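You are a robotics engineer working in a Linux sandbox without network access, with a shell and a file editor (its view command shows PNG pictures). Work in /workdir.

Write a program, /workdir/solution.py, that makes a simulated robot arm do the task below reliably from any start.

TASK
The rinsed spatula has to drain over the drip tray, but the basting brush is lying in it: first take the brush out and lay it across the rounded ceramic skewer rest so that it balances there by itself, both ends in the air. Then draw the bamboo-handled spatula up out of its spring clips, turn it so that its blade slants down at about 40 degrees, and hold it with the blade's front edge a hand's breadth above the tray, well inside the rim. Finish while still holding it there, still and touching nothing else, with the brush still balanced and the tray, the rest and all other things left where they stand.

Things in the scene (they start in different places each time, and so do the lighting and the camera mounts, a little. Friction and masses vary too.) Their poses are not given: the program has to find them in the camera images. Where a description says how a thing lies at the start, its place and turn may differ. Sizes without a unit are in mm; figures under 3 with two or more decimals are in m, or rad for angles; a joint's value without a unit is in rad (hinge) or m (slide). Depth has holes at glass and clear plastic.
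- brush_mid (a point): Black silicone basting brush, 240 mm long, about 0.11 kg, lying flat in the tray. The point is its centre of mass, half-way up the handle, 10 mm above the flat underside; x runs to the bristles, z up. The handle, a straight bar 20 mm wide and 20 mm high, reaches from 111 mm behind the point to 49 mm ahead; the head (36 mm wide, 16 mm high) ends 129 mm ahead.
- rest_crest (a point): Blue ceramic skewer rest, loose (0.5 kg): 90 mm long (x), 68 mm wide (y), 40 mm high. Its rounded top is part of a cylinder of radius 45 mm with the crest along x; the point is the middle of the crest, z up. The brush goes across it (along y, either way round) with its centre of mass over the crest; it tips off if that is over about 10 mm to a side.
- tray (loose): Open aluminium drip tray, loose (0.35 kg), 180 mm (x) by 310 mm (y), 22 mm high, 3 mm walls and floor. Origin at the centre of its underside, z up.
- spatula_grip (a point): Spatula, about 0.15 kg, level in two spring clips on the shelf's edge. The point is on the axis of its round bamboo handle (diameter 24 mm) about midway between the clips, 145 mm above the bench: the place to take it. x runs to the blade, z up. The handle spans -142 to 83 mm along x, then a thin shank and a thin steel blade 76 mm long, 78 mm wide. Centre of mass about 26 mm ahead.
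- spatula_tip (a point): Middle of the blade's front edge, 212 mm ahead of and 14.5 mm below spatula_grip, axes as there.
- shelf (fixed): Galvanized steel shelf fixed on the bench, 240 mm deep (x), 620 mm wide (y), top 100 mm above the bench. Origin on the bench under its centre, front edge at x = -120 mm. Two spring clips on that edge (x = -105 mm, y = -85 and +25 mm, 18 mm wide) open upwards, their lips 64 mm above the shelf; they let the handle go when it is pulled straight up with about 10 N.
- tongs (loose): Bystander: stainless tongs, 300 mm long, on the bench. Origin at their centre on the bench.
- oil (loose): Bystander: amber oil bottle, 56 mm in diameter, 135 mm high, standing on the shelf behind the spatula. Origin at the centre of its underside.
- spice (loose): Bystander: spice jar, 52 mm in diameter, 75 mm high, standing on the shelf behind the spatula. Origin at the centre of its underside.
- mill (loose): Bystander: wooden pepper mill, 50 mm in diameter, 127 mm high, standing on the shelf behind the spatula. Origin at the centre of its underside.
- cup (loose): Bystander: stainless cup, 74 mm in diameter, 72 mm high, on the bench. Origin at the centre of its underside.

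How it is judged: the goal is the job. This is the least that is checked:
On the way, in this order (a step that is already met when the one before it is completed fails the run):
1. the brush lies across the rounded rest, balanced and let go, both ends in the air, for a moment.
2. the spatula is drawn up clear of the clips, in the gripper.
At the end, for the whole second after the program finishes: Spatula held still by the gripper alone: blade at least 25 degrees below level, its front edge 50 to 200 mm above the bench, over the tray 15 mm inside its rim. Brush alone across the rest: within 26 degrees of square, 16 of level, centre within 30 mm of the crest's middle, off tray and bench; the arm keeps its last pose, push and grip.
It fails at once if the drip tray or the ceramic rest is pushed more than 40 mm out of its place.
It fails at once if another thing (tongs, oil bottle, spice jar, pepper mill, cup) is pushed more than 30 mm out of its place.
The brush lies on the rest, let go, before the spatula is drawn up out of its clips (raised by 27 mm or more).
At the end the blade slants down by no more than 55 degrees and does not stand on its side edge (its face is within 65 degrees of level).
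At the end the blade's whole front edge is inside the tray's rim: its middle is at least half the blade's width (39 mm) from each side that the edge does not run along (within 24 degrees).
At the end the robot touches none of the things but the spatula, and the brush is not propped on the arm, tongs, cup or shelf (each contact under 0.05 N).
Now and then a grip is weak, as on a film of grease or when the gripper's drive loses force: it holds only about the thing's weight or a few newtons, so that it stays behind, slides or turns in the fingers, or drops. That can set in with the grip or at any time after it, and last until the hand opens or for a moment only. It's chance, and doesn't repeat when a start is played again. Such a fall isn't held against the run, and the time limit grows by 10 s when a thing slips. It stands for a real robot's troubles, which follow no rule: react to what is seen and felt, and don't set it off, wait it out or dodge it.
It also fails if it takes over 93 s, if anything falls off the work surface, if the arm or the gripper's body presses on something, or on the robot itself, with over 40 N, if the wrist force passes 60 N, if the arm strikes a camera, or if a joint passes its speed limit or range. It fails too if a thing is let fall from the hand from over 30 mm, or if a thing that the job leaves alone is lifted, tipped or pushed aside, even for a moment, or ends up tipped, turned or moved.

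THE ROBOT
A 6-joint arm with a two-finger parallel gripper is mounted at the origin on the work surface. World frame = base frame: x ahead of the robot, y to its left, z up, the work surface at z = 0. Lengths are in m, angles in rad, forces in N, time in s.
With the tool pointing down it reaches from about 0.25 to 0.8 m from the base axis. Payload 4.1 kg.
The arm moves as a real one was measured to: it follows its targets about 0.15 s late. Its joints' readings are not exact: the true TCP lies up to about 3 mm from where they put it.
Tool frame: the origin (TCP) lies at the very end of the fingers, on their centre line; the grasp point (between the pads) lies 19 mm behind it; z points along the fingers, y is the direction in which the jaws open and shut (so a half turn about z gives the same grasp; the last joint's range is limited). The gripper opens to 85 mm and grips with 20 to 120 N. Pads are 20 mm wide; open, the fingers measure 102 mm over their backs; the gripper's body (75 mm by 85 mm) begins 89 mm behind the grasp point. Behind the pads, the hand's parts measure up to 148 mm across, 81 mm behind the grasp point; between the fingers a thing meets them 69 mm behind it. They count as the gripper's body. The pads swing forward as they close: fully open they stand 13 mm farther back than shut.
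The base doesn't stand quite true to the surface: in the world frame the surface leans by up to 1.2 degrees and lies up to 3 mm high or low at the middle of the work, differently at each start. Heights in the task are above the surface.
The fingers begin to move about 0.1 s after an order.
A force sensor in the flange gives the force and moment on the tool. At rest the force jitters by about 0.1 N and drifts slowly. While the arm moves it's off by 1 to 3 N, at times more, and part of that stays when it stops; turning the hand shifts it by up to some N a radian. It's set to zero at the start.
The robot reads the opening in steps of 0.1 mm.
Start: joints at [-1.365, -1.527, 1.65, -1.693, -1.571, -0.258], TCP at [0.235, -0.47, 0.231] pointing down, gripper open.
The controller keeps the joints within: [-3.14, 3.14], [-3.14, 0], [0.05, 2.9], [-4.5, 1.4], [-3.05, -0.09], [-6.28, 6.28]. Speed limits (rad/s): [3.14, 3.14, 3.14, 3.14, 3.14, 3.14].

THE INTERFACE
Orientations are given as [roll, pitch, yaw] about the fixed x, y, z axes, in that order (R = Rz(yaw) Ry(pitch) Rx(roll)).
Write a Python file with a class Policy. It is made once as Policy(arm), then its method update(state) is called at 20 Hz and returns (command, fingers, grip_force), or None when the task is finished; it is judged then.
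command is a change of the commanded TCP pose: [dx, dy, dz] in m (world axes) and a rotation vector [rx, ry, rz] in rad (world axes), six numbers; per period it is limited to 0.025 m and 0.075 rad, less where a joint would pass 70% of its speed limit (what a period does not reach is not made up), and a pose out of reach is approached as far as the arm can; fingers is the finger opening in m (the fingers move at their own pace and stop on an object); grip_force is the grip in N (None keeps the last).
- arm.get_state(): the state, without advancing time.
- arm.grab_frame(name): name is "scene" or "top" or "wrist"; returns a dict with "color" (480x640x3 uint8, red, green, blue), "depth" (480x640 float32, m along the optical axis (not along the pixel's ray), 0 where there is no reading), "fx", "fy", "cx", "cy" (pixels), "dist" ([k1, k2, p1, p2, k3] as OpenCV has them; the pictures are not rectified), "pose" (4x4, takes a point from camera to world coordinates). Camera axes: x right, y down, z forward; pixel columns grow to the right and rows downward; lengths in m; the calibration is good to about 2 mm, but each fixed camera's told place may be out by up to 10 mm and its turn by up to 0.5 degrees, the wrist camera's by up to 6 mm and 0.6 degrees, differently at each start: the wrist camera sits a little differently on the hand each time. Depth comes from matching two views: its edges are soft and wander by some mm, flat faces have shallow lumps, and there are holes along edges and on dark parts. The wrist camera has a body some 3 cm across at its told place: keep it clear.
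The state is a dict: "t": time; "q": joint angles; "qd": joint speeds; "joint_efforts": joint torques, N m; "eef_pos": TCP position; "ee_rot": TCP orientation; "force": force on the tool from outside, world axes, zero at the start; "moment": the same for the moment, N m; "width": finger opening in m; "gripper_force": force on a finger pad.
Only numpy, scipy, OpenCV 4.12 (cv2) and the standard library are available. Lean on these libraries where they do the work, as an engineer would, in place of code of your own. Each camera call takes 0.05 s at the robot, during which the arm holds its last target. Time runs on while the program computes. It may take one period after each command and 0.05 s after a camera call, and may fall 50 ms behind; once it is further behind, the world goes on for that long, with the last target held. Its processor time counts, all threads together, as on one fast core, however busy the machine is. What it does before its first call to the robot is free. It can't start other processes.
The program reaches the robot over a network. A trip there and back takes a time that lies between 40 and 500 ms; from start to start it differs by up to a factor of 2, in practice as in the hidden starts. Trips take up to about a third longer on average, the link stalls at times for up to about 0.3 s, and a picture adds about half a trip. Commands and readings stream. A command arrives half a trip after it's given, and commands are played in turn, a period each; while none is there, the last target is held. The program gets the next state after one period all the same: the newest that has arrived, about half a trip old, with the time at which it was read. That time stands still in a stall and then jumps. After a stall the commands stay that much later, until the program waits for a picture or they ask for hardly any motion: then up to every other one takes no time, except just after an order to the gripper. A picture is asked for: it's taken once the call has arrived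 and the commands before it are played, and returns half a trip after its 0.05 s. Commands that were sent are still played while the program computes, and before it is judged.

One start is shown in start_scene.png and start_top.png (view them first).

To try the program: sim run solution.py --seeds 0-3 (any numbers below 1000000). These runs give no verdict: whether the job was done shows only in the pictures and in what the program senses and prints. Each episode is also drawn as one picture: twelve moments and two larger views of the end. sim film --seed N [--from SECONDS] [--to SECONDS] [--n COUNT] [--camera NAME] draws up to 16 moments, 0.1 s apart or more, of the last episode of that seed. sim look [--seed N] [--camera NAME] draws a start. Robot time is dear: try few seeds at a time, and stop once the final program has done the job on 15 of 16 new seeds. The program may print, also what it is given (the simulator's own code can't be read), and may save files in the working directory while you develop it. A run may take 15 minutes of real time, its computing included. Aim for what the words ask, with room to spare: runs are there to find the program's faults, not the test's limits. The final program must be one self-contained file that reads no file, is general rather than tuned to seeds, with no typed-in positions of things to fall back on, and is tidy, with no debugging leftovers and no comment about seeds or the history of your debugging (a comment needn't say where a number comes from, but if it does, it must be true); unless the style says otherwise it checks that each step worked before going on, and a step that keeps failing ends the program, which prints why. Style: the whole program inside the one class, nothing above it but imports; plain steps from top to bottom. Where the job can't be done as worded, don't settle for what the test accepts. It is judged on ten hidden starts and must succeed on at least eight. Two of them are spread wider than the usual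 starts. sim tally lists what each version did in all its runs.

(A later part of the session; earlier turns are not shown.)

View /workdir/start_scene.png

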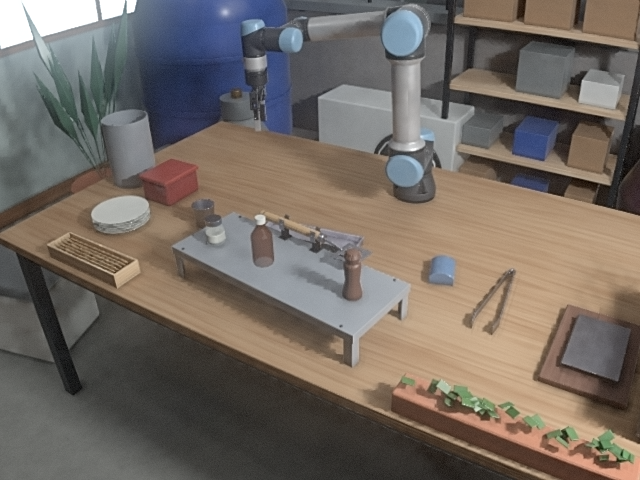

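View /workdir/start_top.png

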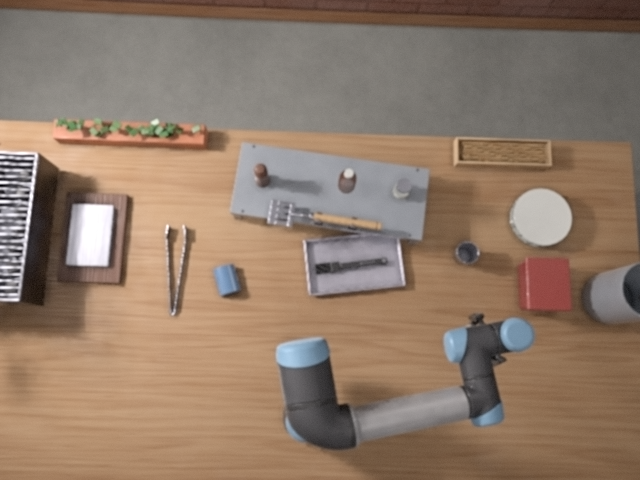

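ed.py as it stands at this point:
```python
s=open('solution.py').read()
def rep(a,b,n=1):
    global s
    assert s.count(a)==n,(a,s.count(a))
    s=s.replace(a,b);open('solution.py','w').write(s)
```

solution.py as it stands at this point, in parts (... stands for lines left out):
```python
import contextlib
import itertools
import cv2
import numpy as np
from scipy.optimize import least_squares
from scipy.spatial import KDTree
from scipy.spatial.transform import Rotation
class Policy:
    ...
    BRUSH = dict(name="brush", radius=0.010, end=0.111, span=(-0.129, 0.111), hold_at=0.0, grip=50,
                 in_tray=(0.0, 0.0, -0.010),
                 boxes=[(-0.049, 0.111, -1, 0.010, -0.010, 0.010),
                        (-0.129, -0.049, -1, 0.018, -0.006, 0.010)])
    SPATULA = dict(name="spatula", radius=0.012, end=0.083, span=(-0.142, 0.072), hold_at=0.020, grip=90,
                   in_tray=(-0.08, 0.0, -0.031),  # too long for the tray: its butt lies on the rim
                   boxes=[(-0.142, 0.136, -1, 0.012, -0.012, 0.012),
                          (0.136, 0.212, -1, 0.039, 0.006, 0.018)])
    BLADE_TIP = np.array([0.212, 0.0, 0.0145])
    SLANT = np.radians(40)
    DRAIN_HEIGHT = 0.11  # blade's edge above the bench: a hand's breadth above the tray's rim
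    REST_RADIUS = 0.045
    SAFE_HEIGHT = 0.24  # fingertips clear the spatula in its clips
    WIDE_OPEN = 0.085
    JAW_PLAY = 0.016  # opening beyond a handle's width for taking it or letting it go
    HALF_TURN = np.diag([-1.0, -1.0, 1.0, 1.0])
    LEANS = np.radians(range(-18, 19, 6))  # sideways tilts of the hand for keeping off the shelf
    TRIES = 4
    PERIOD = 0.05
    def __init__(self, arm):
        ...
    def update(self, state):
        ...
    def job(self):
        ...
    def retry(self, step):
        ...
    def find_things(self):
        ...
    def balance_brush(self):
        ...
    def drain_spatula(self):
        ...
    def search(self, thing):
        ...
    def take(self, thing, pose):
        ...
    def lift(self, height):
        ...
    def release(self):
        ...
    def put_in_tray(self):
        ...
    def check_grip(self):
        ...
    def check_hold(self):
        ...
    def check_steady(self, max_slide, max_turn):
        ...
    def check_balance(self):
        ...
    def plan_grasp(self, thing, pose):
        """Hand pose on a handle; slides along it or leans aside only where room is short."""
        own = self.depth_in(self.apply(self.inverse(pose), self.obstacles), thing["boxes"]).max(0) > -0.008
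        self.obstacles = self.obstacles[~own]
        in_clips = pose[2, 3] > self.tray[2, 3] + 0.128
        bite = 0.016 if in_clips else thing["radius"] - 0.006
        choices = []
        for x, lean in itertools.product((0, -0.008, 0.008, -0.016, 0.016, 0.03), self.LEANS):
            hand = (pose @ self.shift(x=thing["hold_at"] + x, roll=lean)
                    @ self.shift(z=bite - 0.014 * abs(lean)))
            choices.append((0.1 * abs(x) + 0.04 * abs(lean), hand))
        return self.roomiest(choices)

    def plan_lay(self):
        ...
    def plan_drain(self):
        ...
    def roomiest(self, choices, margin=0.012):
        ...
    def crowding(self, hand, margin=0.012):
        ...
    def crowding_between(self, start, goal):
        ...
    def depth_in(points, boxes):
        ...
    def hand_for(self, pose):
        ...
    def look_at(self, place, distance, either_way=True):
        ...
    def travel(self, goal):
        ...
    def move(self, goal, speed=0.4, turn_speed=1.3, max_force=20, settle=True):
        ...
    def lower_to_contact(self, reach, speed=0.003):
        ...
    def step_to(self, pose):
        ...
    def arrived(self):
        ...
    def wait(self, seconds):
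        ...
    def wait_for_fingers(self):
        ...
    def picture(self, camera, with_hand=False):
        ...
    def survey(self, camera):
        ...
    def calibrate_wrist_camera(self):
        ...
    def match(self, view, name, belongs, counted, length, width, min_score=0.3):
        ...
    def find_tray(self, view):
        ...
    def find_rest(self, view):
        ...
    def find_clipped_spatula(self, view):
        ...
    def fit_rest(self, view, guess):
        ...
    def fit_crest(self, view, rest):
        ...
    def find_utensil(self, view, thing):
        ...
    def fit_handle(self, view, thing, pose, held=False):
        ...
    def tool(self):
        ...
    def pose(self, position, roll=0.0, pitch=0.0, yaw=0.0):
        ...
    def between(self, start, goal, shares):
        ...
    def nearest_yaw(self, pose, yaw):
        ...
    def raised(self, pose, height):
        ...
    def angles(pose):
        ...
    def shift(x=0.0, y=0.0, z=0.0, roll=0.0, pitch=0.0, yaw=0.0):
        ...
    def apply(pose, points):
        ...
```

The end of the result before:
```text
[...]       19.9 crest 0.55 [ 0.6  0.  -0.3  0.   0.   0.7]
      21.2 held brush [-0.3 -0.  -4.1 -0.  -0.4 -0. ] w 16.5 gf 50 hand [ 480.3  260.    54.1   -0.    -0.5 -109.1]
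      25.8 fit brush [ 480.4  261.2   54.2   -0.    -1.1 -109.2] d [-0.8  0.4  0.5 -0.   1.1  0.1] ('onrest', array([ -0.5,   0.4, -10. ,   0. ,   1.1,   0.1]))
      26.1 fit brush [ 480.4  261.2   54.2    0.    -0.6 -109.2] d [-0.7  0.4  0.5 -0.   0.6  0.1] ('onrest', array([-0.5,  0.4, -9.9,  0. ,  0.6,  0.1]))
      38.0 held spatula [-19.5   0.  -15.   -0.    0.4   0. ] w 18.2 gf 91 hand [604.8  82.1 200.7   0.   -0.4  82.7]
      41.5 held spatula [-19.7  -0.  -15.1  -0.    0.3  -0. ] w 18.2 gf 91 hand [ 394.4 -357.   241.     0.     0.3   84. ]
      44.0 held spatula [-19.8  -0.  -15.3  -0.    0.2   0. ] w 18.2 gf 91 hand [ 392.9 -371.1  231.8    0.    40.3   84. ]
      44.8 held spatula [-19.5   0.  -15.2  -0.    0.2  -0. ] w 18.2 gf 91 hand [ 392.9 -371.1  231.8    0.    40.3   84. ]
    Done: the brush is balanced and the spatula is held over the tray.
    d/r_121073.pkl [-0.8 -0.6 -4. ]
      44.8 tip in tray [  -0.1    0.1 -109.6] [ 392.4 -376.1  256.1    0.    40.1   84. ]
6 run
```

```bash
cd /workdir; cat > inj.py <<'E'
def inject(s,r):
    c,w,g=r;n=getattr(s,'n_inj',None);h=s.held
    if n is None and h:
        v=np.linalg.norm(c[:2]);p=s.target[:3,3];fire=False
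        if MODE=='bmid': fire=h is s.BRUSH and v>.005 and np.linalg.norm((p-s.tray[:3,3])[:2])>.2
        if MODE=='brest': fire=h is s.BRUSH and np.linalg.norm((p-s.rest[:3,3])[:2])<.035
        if MODE=='slift': fire=h is s.SPATULA and p[2]>.19
        if MODE=='smid': fire=h is s.SPATULA and abs(p[0]-s.tray[0,3])<.05
        if MODE=='stilt': fire=h is s.SPATULA and s.angles(s.target)[1]>.6
        if fire: n=s.n_inj=0;s.p('INJECT',MODE)
    if n is not None and n<8: s.n_inj+=1;w=.04
    return c,w,g
_cs=Base.check_steady
def cs(s,*a):
    if MODE=='put'+s.held['name'] and not hasattr(s,'did'): s.did=1;raise RuntimeError('INJECT put')
    _cs(s,*a)
Policy.check_steady=cs
E
cat > ri.sh <<'E'
(cat solution.py hooks.py; echo "MODE='$1'"; cat inj.py) > dev_$1.py; sim run dev_$1.py --seeds $2 | awk '/^seed|peaks/{print;next} /INJECT/{f=1} f' > log_$1.txt
E
sh ri.sh bmid 8; sh ri.sh stilt 9; sh ri.sh putspatula 10; sh ri.sh smid 11; cat log_*
```

```text
seed 8: ran (49.64 s, 2.5 s of it while the program computed)
  peaks (forces smoothed over 0.04 s; joint_speed as a share of its limit): {'wrist_N': 12.39, 'joint_speed': 0.49}
      14.8 INJECT bmid
    15.7 s, balance_brush: the brush slipped out of the fingers
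      17.6 fit brush [392.  -30.2  23.2  -0.    6.7 -84.9] d [ 6.  -1.  -1.4  0.1 -2.3  0.9] 
      19.7 fit brush [394.5 -30.6  22.7   0.    6.5 -85.3] d [ 0.6 -2.5  0.4  0.   0.2  0.4] 
      24.1 held brush [-0.4  0.  -4.   0.  -0.4  0. ] w 16.5 gf 50 hand [394.4 -30.1  85.2  -0.    6.5 -85.3]
      25.7 held brush [-0.3  0.  -4.1  0.  -0.5 -0. ] w 16.5 gf 50 hand [ 378.  -198.7   71.3   -0.    -0.4 -101.3]
      25.7 crest 0.57 [0.2 0.  0.1 0.  0.  0.1]
      27.1 held brush [-0.3  0.  -4.  -0.  -0.4  0. ] w 16.5 gf 50 hand [ 378.  -198.6   50.1   -0.    -0.5 -101.4]
      31.5 fit brush [ 377.2 -198.6   50.1    0.     1.2 -101.2] d [ 0.5  0.8  0.4  0.  -1.2 -0.2] ('onrest', array([ -0.5,  -0.8,  -9.9,  -0. ,  -1.2, 179.8]))
      31.7 fit brush [ 377.4 -197.8   50.2   -0.     0.2 -101.3] d [-0.3  0.8  0.4  0.  -0.3 -0.1] ('onrest', array([  0.3,  -0.8,  -9.9,  -0. ,  -0.2, 179.9]))
      36.5 fit spatula [597.5  53.5 142.4  -0.    0.1  90.5] d [ 0.9 -0.7 -0.1 -0.   0.1 -0.5] 
      38.8 fit spatula [597.1  56.4 142.9  -0.    0.4  90.5] d [ 2.9 -0.4 -0.5  0.  -0.4  0. ] 
      43.4 held spatula [-19.8   0.  -15.1   0.    0.1   0. ] w 18.2 gf 90 hand [596.8  76.2 196.5   0.    0.4  90.5]
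      45.0 held spatula [-19.6   0.  -15.2   0.    0.1  -0. ] w 18.2 gf 90 hand [454.4  62.8 245.1   0.    0.1  96. ]
      47.4 held spatula [-19.5  -0.  -15.3  -0.    0.    0. ] w 18.2 gf 90 hand [455.8  48.4 236.    0.   40.1  96. ]
      48.2 held spatula [-19.5  -0.  -15.    0.    0.4  -0. ] w 18.2 gf 90 hand [455.8  48.4 236.    0.   40.1  96. ]
    Done: the brush is balanced and the spatula is held over the tray.
    d/r_190285.pkl [-1.7 -1.  -3.9]
      48.2 tip in tray [  -0.7    0.1 -110.4] [456.3  43.1 260.    0.   39.7  96. ]
seed 8 drawn, picture: /workdir/pics/film_23_8.png
1 run
seed 10: ran (71.73 s, 2.72 s of it while the program computed)
  peaks (forces smoothed over 0.04 s; joint_speed as a share of its limit): {'wrist_N': 12.22, 'joint_speed': 0.49}
    42.1 s, drain_spatula: INJECT put
      43.9 held spatula [-19.8   0.  -11.4   0.   -0.1   0. ] w 17.4 gf 96 hand [ 448.3 -251.2  239.8    0.     0.    96. ]
      46.5 held spatula [-19.9   0.  -11.2  -0.    0.1   0. ] w 17.4 gf 96 hand [ 448.3 -251.2   63.9    0.    -0.2   96. ]
      48.4 held spatula [-19.9  -0.  -11.7   0.   -0.4  -0. ] w 17.4 gf 96 hand [ 448.3 -251.2   29.9    0.     0.1   96. ]
      55.4 fit brush [ 427.6  197.7   53.3   -0.     1.4 -102. ] d [-1.1  1.8  0.2 -0.  -1.4  0.1] ('onrest', array([ -1.1,   1.8, -10.1,  -0. ,  -1.4,   0.1]))
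      58.2 fit spatula [ 446.6 -273.1   29.5   -0.     2.7   96.4] d [ 6.3 -0.3  0.  -0.   0.2 -0.4] 
      60.4 fit spatula [ 449.7 -270.5   29.1   -0.     2.9   96.3] d [ 2.3  3.4  0.3  0.  -0.2  0.2] 
      65.1 held spatula [-20.1   0.   -4.6   0.    0.4   0. ] w 16.8 gf 90 hand [ 447.5 -250.8   91.9    0.     2.9   96.3]
      67.0 held spatula [-20.2   0.   -4.4  -0.    0.7   0. ] w 16.8 gf 90 hand [ 455.9 -323.6  256.7    0.     0.4   96. ]
      69.4 held spatula [-20.    0.   -4.9  -0.    0.2   0. ] w 16.8 gf 90 hand [ 456.8 -331.1  244.9    0.    40.7   96. ]
      70.3 held spatula [-20.1   0.   -4.7   0.    0.5   0. ] w 16.8 gf 90 hand [ 456.7 -331.1  244.9    0.    40.7   96. ]
    Done: the brush is balanced and the spatula is held over the tray.
    d/r_208401.pkl [-3.7 -2.8 -0.5]
      70.3 tip in tray [   0.1    0.1 -109.4] [ 458.  -343.2  261.5    0.    40.2   96. ]
seed 10 drawn, picture: /workdir/pics/film_25_10.png
1 run
seed 11: ran (71.96 s, 3.09 s of it while the program computed)
  peaks (forces smoothed over 0.04 s; joint_speed as a share of its limit): {'wrist_N': 10.37, 'joint_speed': 0.48}
      33.5 INJECT smid
    34.3 s, drain_spatula: the spatula slipped out of the fingers
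      41.0 fit brush [449.8 -83.9  27.1   0.  -11.  -93.5] d [-3.4  1.2 -0.5 -0.1 -0.5  0.5] 
      43.1 fit brush [453.2 -84.5  28.3   0.  -10.8 -94.1] d [ 0.6 -3.4 -1.  -0.1 -0.2  0.5] 
      47.3 held brush [-0.7 -0.  -4.1  0.  -0.4  0. ] w 16.5 gf 50 hand [453.1 -85.2  81.   -0.  -10.8 -94.1]
      48.7 held brush [-1.1  0.  -4.2  0.  -0.5 -0. ] w 16.5 gf 50 hand [ 434.6 -185.2   66.9   -0.    -0.4  -97.7]
      48.7 crest 0.53 [0.1 0.  0.  0.  0.  0.1]
      49.9 held brush [-0.6  0.  -4.1  0.  -0.5  0. ] w 16.5 gf 50 hand [ 434.5 -185.7   45.9   -0.    -0.4  -97.7]
      54.1 fit brush [ 433.6 -184.5   46.     0.     2.1  -97.6] d [-0.6  1.1  0.5 -0.  -2.1 -0.1] ('onrest', array([ -0. ,   1.1, -10. ,  -0. ,  -2.1,  -0.1]))
      54.3 fit brush [ 433.9 -184.4   46.     0.    -0.2  -97.7] d [-0.7  0.9  0.5 -0.   0.2 -0. ] ('onrest', array([-0.2,  0.9, -9.9,  0. ,  0.2, -0. ]))
      58.8 fit spatula [452.9 105.1  27.   -0.    4.6  68.1] d [ 5.2 -0.2 -0.2  0.1  0.3  0.9] 
      61.4 fit spatula [452.5 109.7  28.1  -0.    4.9  68.4] d [ 4.  -2.1 -1.3 -0.  -0.2 -0.2] 
      65.8 held spatula [-19.6   0.   -4.5   0.    0.8   0. ] w 16.9 gf 91 hand [459.6 127.8  90.2   0.    4.9  68.4]
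      67.4 held spatula [-19.4   0.   -4.4  -0.    0.9   0. ] w 16.9 gf 91 hand [448.3 131.2 249.2   0.    0.8  81. ]
      69.7 held spatula [-19.4   0.   -5.   -0.    0.3  -0. ] w 16.9 gf 91 hand [447.1 123.6 238.    0.   40.9  81. ]
      70.5 held spatula [-19.    0.   -4.5  -0.    0.9   0. ] w 16.9 gf 91 hand [447.1 123.6 238.    0.   40.9  81. ]
    Done: the brush is balanced and the spatula is held over the tray.
    d/r_134960.pkl [-5.   3.  -0.7]
      70.5 tip in tray [  -0.3    0.1 -109.6] [445.3 112.3 253.8   0.   40.   81. ]
seed 11 drawn, picture: /workdir/pics/film_26_11.png
1 run
seed 9: ran (57.42 s, 2.4 s of it while the program computed)
  peaks (forces smoothed over 0.04 s; joint_speed as a share of its limit): {'wrist_N': 11.44, 'joint_speed': 0.5}
      38.2 INJECT stilt
    39.3 s, drain_spatula: the spatula slipped out of the fingers
      41.6 fit brush [ 459.2 -245.4   51.7    0.     1.9 -102.9] d [-4.3  0.7  0.   0.  -1.9  0.1] ('onrest', array([ -4. ,   0.7, -10.4,  -0. ,  -1.9,   0.1]))
      43.9 fit spatula [468.8  38.8  28.3  -0.   -7.6  87.9] d [ 4.8  1.  -0.   0.1  0.2 -0.9] 
      46.4 fit spatula [469.3  40.   28.3   0.   -6.9  87.6] d [ 1.2  0.4  0.2 -0.  -0.7  0.3] 
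      51.0 held spatula [-19.8   0.   -4.7   0.    0.5  -0. ] w 16.8 gf 91 hand [470.   60.5  94.6   0.   -6.9  87.6]
      52.7 held spatula [-19.8   0.   -5.    0.    0.2   0. ] w 16.8 gf 90 hand [473.5  78.4 255.    0.    0.5  87. ]
      55.1 held spatula [-19.9   0.   -4.5  -0.    0.7  -0. ] w 16.8 gf 91 hand [473.1  70.6 243.3   0.   40.1  87. ]
      56.0 held spatula [-19.7   0.   -4.6  -0.    0.6   0. ] w 16.8 gf 91 hand [473.1  70.6 243.3   0.   40.2  87. ]
    Done: the brush is balanced and the spatula is held over the tray.
    d/r_183834.pkl [-0.2  3.5 -4. ]
      56.0 tip in tray [  -1.1    0.1 -110.7] [472.5  58.5 259.5   0.   39.5  87. ]
seed 9 drawn, picture: /workdir/pics/film_24_9.png
1 run
```

```bash
cd /workdir; python3 - <<'E'
from ed import rep
rep('''        in_clips = pose[2, 3] > self.tray[2, 3] + 0.128
        bite = 0.016 if in_clips else thing["radius"] - 0.006
''','''
        # The fingertips stop above the handle's underside, unless the spatula is clear of bench and shelf.
        bite = thing["radius"] - 0.006
        if thing is self.SPATULA:
            room_below = (pose[2, 3] - self.tray[2, 3]) % self.SHELF_HEIGHT
            bite = np.clip(room_below - 0.012, bite, 0.016)
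''')
rep("    SAFE_HEIGHT =","    SHELF_HEIGHT = 0.10\n    SAFE_HEIGHT =")
E
rm log_*; sh ri.sh brest 33; sh ri.sh slift 24; sh ri.sh putbrush 12; cat log_*
```

View /workdir/pics/film_26_11.png

```text
seed 33: ran (65.79 s, 2.78 s of it while the program computed)
  peaks (forces smoothed over 0.04 s; joint_speed as a share of its limit): {'wrist_N': 25.38, 'joint_speed': 0.47}
      18.9 INJECT brest
    20.1 s, balance_brush: the brush slipped out of the fingers
      22.2 fit brush [477.4 186.7  35.2   0.   13.7 -94.2] d [-16.   -2.1  -1.2  -0.4  -1.5  -1.7] 
      24.4 fit brush [475.9 186.9  34.4   0.   13.5 -94.2] d [ 0.2  1.4  0.8 -0.   0.2 -0. ] 
      28.9 held brush [-0.9  0.  -4.4 -0.  -0.5  0. ] w 17.8 gf 33 hand [475.9 187.8  81.5  -0.   13.5 -94.2]
      30.5 held brush [-0.8  0.  -4.4  0.  -0.5  0. ] w 17.8 gf 33 hand [ 487.1  237.7   67.1   -0.    -0.5 -101. ]
      30.5 crest 0.56 [-1.6 -0.  -0.5  0.   0.   0.5]
      31.9 held brush [-0.7  0.  -4.4  0.  -0.5  0. ] w 17.8 gf 33 hand [ 487.4  239.3   46.7   -0.    -0.5 -101.6]
      36.5 fit brush [ 487.8  239.5   47.     0.    -0.1 -102. ] d [ 0.6 -0.3  0.8 -0.   0.1  0.4] ('onrest', array([ 0.7, -0.3, -9.8, -0. ,  0.1,  0.4]))
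      36.9 fit brush [ 487.8  239.3   47.     0.     1.4 -102.1] d [ 0.8 -0.3  0.7 -0.  -1.4  0.5] ('onrest', array([ 0.9, -0.3, -9.8,  0. , -1.4,  0.5]))
      42.0 fit spatula [602.9  26.  139.6  -0.    0.1  93.9] d [ 2.6 -0.8 -0.3 -0.  -0.1 -0.9] 
      44.4 fit spatula [604.9  26.1 140.8  -0.    0.3  94.1] d [-0.1  2.  -1.2 -0.  -0.2 -0.2] 
    48.2 s, drain_spatula: the spatula slipped out of the fingers
      50.4 fit spatula [603.2  24.6 139.3   0.   -0.   93.9] d [ 2.3 -0.4 -0.1 -0.   0.1 -0.9] 
      52.7 fit spatula [605.1  26.3 140.7   0.    0.3  94.3] d [ 1.5  2.  -1.5  0.  -0.3 -0.4] 
      57.5 held spatula [-20.    0.  -15.2   0.    0.3  -0. ] w 18.3 gf 91 hand [603.5  46.1 194.5   0.    0.3  94.3]
      60.8 held spatula [-20.    0.  -15.5  -0.    0.   -0. ] w 18.3 gf 91 hand [ 386.1 -350.2  245.4    0.     0.3   81. ]
      63.4 held spatula [-20.   -0.  -15.   -0.    0.6  -0. ] w 18.3 gf 91 hand [ 383.8 -364.6  235.9    0.    40.    81. ]
      64.3 held spatula [-19.7   0.  -15.5  -0.    0.1  -0. ] w 18.3 gf 91 hand [ 383.8 -364.6  235.9    0.    40.    81. ]
    Done: the brush is balanced and the spatula is held over the tray.
    d/r_204823.pkl [ 4.8  1.  -1.3]
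      64.3 tip in tray [  -0.5    0.1 -109.9] [ 383.  -369.7  260.5    0.    39.9   81. ]
seed 33 drawn, picture: /workdir/pics/film_27_33.png
1 run
seed 12: ran (67.56 s, 2.71 s of it while the program computed)
  peaks (forces smoothed over 0.04 s; joint_speed as a share of its limit): {'wrist_N': 14.57, 'joint_speed': 0.47}
    19.4 s, balance_brush: INJECT put
      22.0 held brush [ 0.   0.  -4.4  0.  -0.4 -0. ] w 18.7 gf 19 hand [ 425.7 -133.6   58.5   -0.    -0.3  -96. ]
      23.1 held brush [ 0.3 -0.  -4.3  0.  -0.3 -0. ] w 18.7 gf 19 hand [ 425.7 -133.6   48.5   -0.    -0.4  -96. ]
      25.1 held brush [ 0.3  0.  -4.4  0.  -0.4  0. ] w 18.7 gf 19 hand [ 425.7 -133.6   14.5   -0.    -0.3  -96. ]
      31.7 fit brush [ 426.9 -133.4   11.8    0.    -0.9  -95.6] d [-4.9 -0.3 -1.2  0.  -1.6 -0.4] 
      34.1 fit brush [ 425.8 -133.8   12.6    0.    -0.8  -96.2] d [ 0.6  1.  -0.8 -0.  -0.2  0.6] 
      38.9 held brush [-0.8 -0.  -4.1  0.  -0.3 -0. ] w 16.5 gf 50 hand [ 425.8 -133.8   82.2   -0.    -0.8  -96.2]
      41.6 held brush [-0.7 -0.  -4.1  0.  -0.3  0. ] w 16.5 gf 50 hand [464.4 173.8  68.1  -0.   -0.3 -85. ]
      41.6 crest 0.65 [0.  0.  0.  0.  0.  0.1]
      43.0 held brush [-0.8  0.  -4.2 -0.  -0.4 -0. ] w 16.5 gf 50 hand [464.4 173.9  47.1  -0.   -0.3 -85.1]
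      47.6 fit brush [464.6 174.9  47.1  -0.    0.1 -85. ] d [-0.2 -0.1  0.6 -0.  -0.  -0.1] ('onrest', array([-0.3, -0.1, -9.9,  0. , -0.1, -0.1]))
      48.0 fit brush [464.7 174.7  47.1  -0.    0.9 -85.1] d [ 0.1 -0.2  0.6 -0.  -0.9 -0. ] ('onrest', array([-0. , -0.2, -9.9,  0. , -0.9, -0. ]))
      52.6 fit spatula [590.1  13.7 143.7  -0.    0.4  88.4] d [ 2.3  1.5 -0.1 -0.   0.  -1.4] 
      55.0 fit spatula [592.5  16.  145.   -0.    0.9  87.2] d [ 2.3  2.3 -1.3  0.  -0.5  1.2] 
      59.7 held spatula [-20.5   0.  -15.8  -0.   -0.3   0. ] w 18.2 gf 91 hand [593.3  35.7 198.5   0.    0.9  87.2]
      62.6 held spatula [-20.5   0.  -15.4   0.    0.1   0. ] w 18.2 gf 91 hand [ 411.8 -265.6  244.2    0.    -0.3   84. ]
      65.1 held spatula [-20.5   0.  -15.9  -0.   -0.3   0. ] w 18.2 gf 91 hand [ 410.3 -280.3  234.9    0.    40.1   84. ]
      66.1 held spatula [-20.5  -0.  -15.8   0.   -0.1   0. ] w 18.2 gf 91 hand [ 410.3 -280.4  234.9    0.    40.1   84. ]
    Done: the brush is balanced and the spatula is held over the tray.
    d/r_137585.pkl [ 1.4  0.4 -5.9]
      66.1 tip in tray [   0.3    0.1 -109.5] [ 409.7 -285.8  260.1    0.    40.2   84. ]
seed 12 drawn, picture: /workdir/pics/film_29_12.png
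1 run
seed 24: ran (52.18 s, 2.36 s of it while the program computed)
  peaks (forces smoothed over 0.04 s; joint_speed as a share of its limit): {'wrist_N': 11.88, 'joint_speed': 0.49}
      35.5 INJECT slift
    36.4 s, drain_spatula: the spatula slipped out of the fingers
      38.3 fit spatula [597.3 -56.4 144.2  -0.   -1.   93. ] d [ 2.1 -1.  -0.2  0.   0.3 -0. ] 
      40.5 fit spatula [600.3 -53.  144.2  -0.   -0.8  94. ] d [ 3.2  3.2  0.1  0.  -0.2 -1. ] 
      45.0 held spatula [-20.5  -0.  -15.3   0.    0.   -0. ] w 18.2 gf 91 hand [598.8 -32.8 198.2   0.   -0.8  94. ]
      47.5 held spatula [-20.5   0.  -15.2  -0.    0.2  -0. ] w 18.2 gf 91 hand [ 477.3 -325.7  242.5    0.     0.    81. ]
      49.9 held spatula [-20.6   0.  -15.4   0.   -0.1  -0. ] w 18.2 gf 91 hand [ 475.  -340.1  232.8    0.    40.2   81. ]
      50.7 held spatula [-20.5   0.  -15.1  -0.    0.3  -0. ] w 18.2 gf 91 hand [ 475.  -340.1  232.8    0.    40.2   81. ]
    Done: the brush is balanced and the spatula is held over the tray.
    d/r_141468.pkl [ 4.3 -3.6 -1. ]
      50.7 tip in tray [  -0.4    0.1 -110.1] [ 474.1 -346.1  257.6    0.    39.8   81. ]
seed 24 drawn, picture: /workdir/pics/film_28_24.png
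1 run
```

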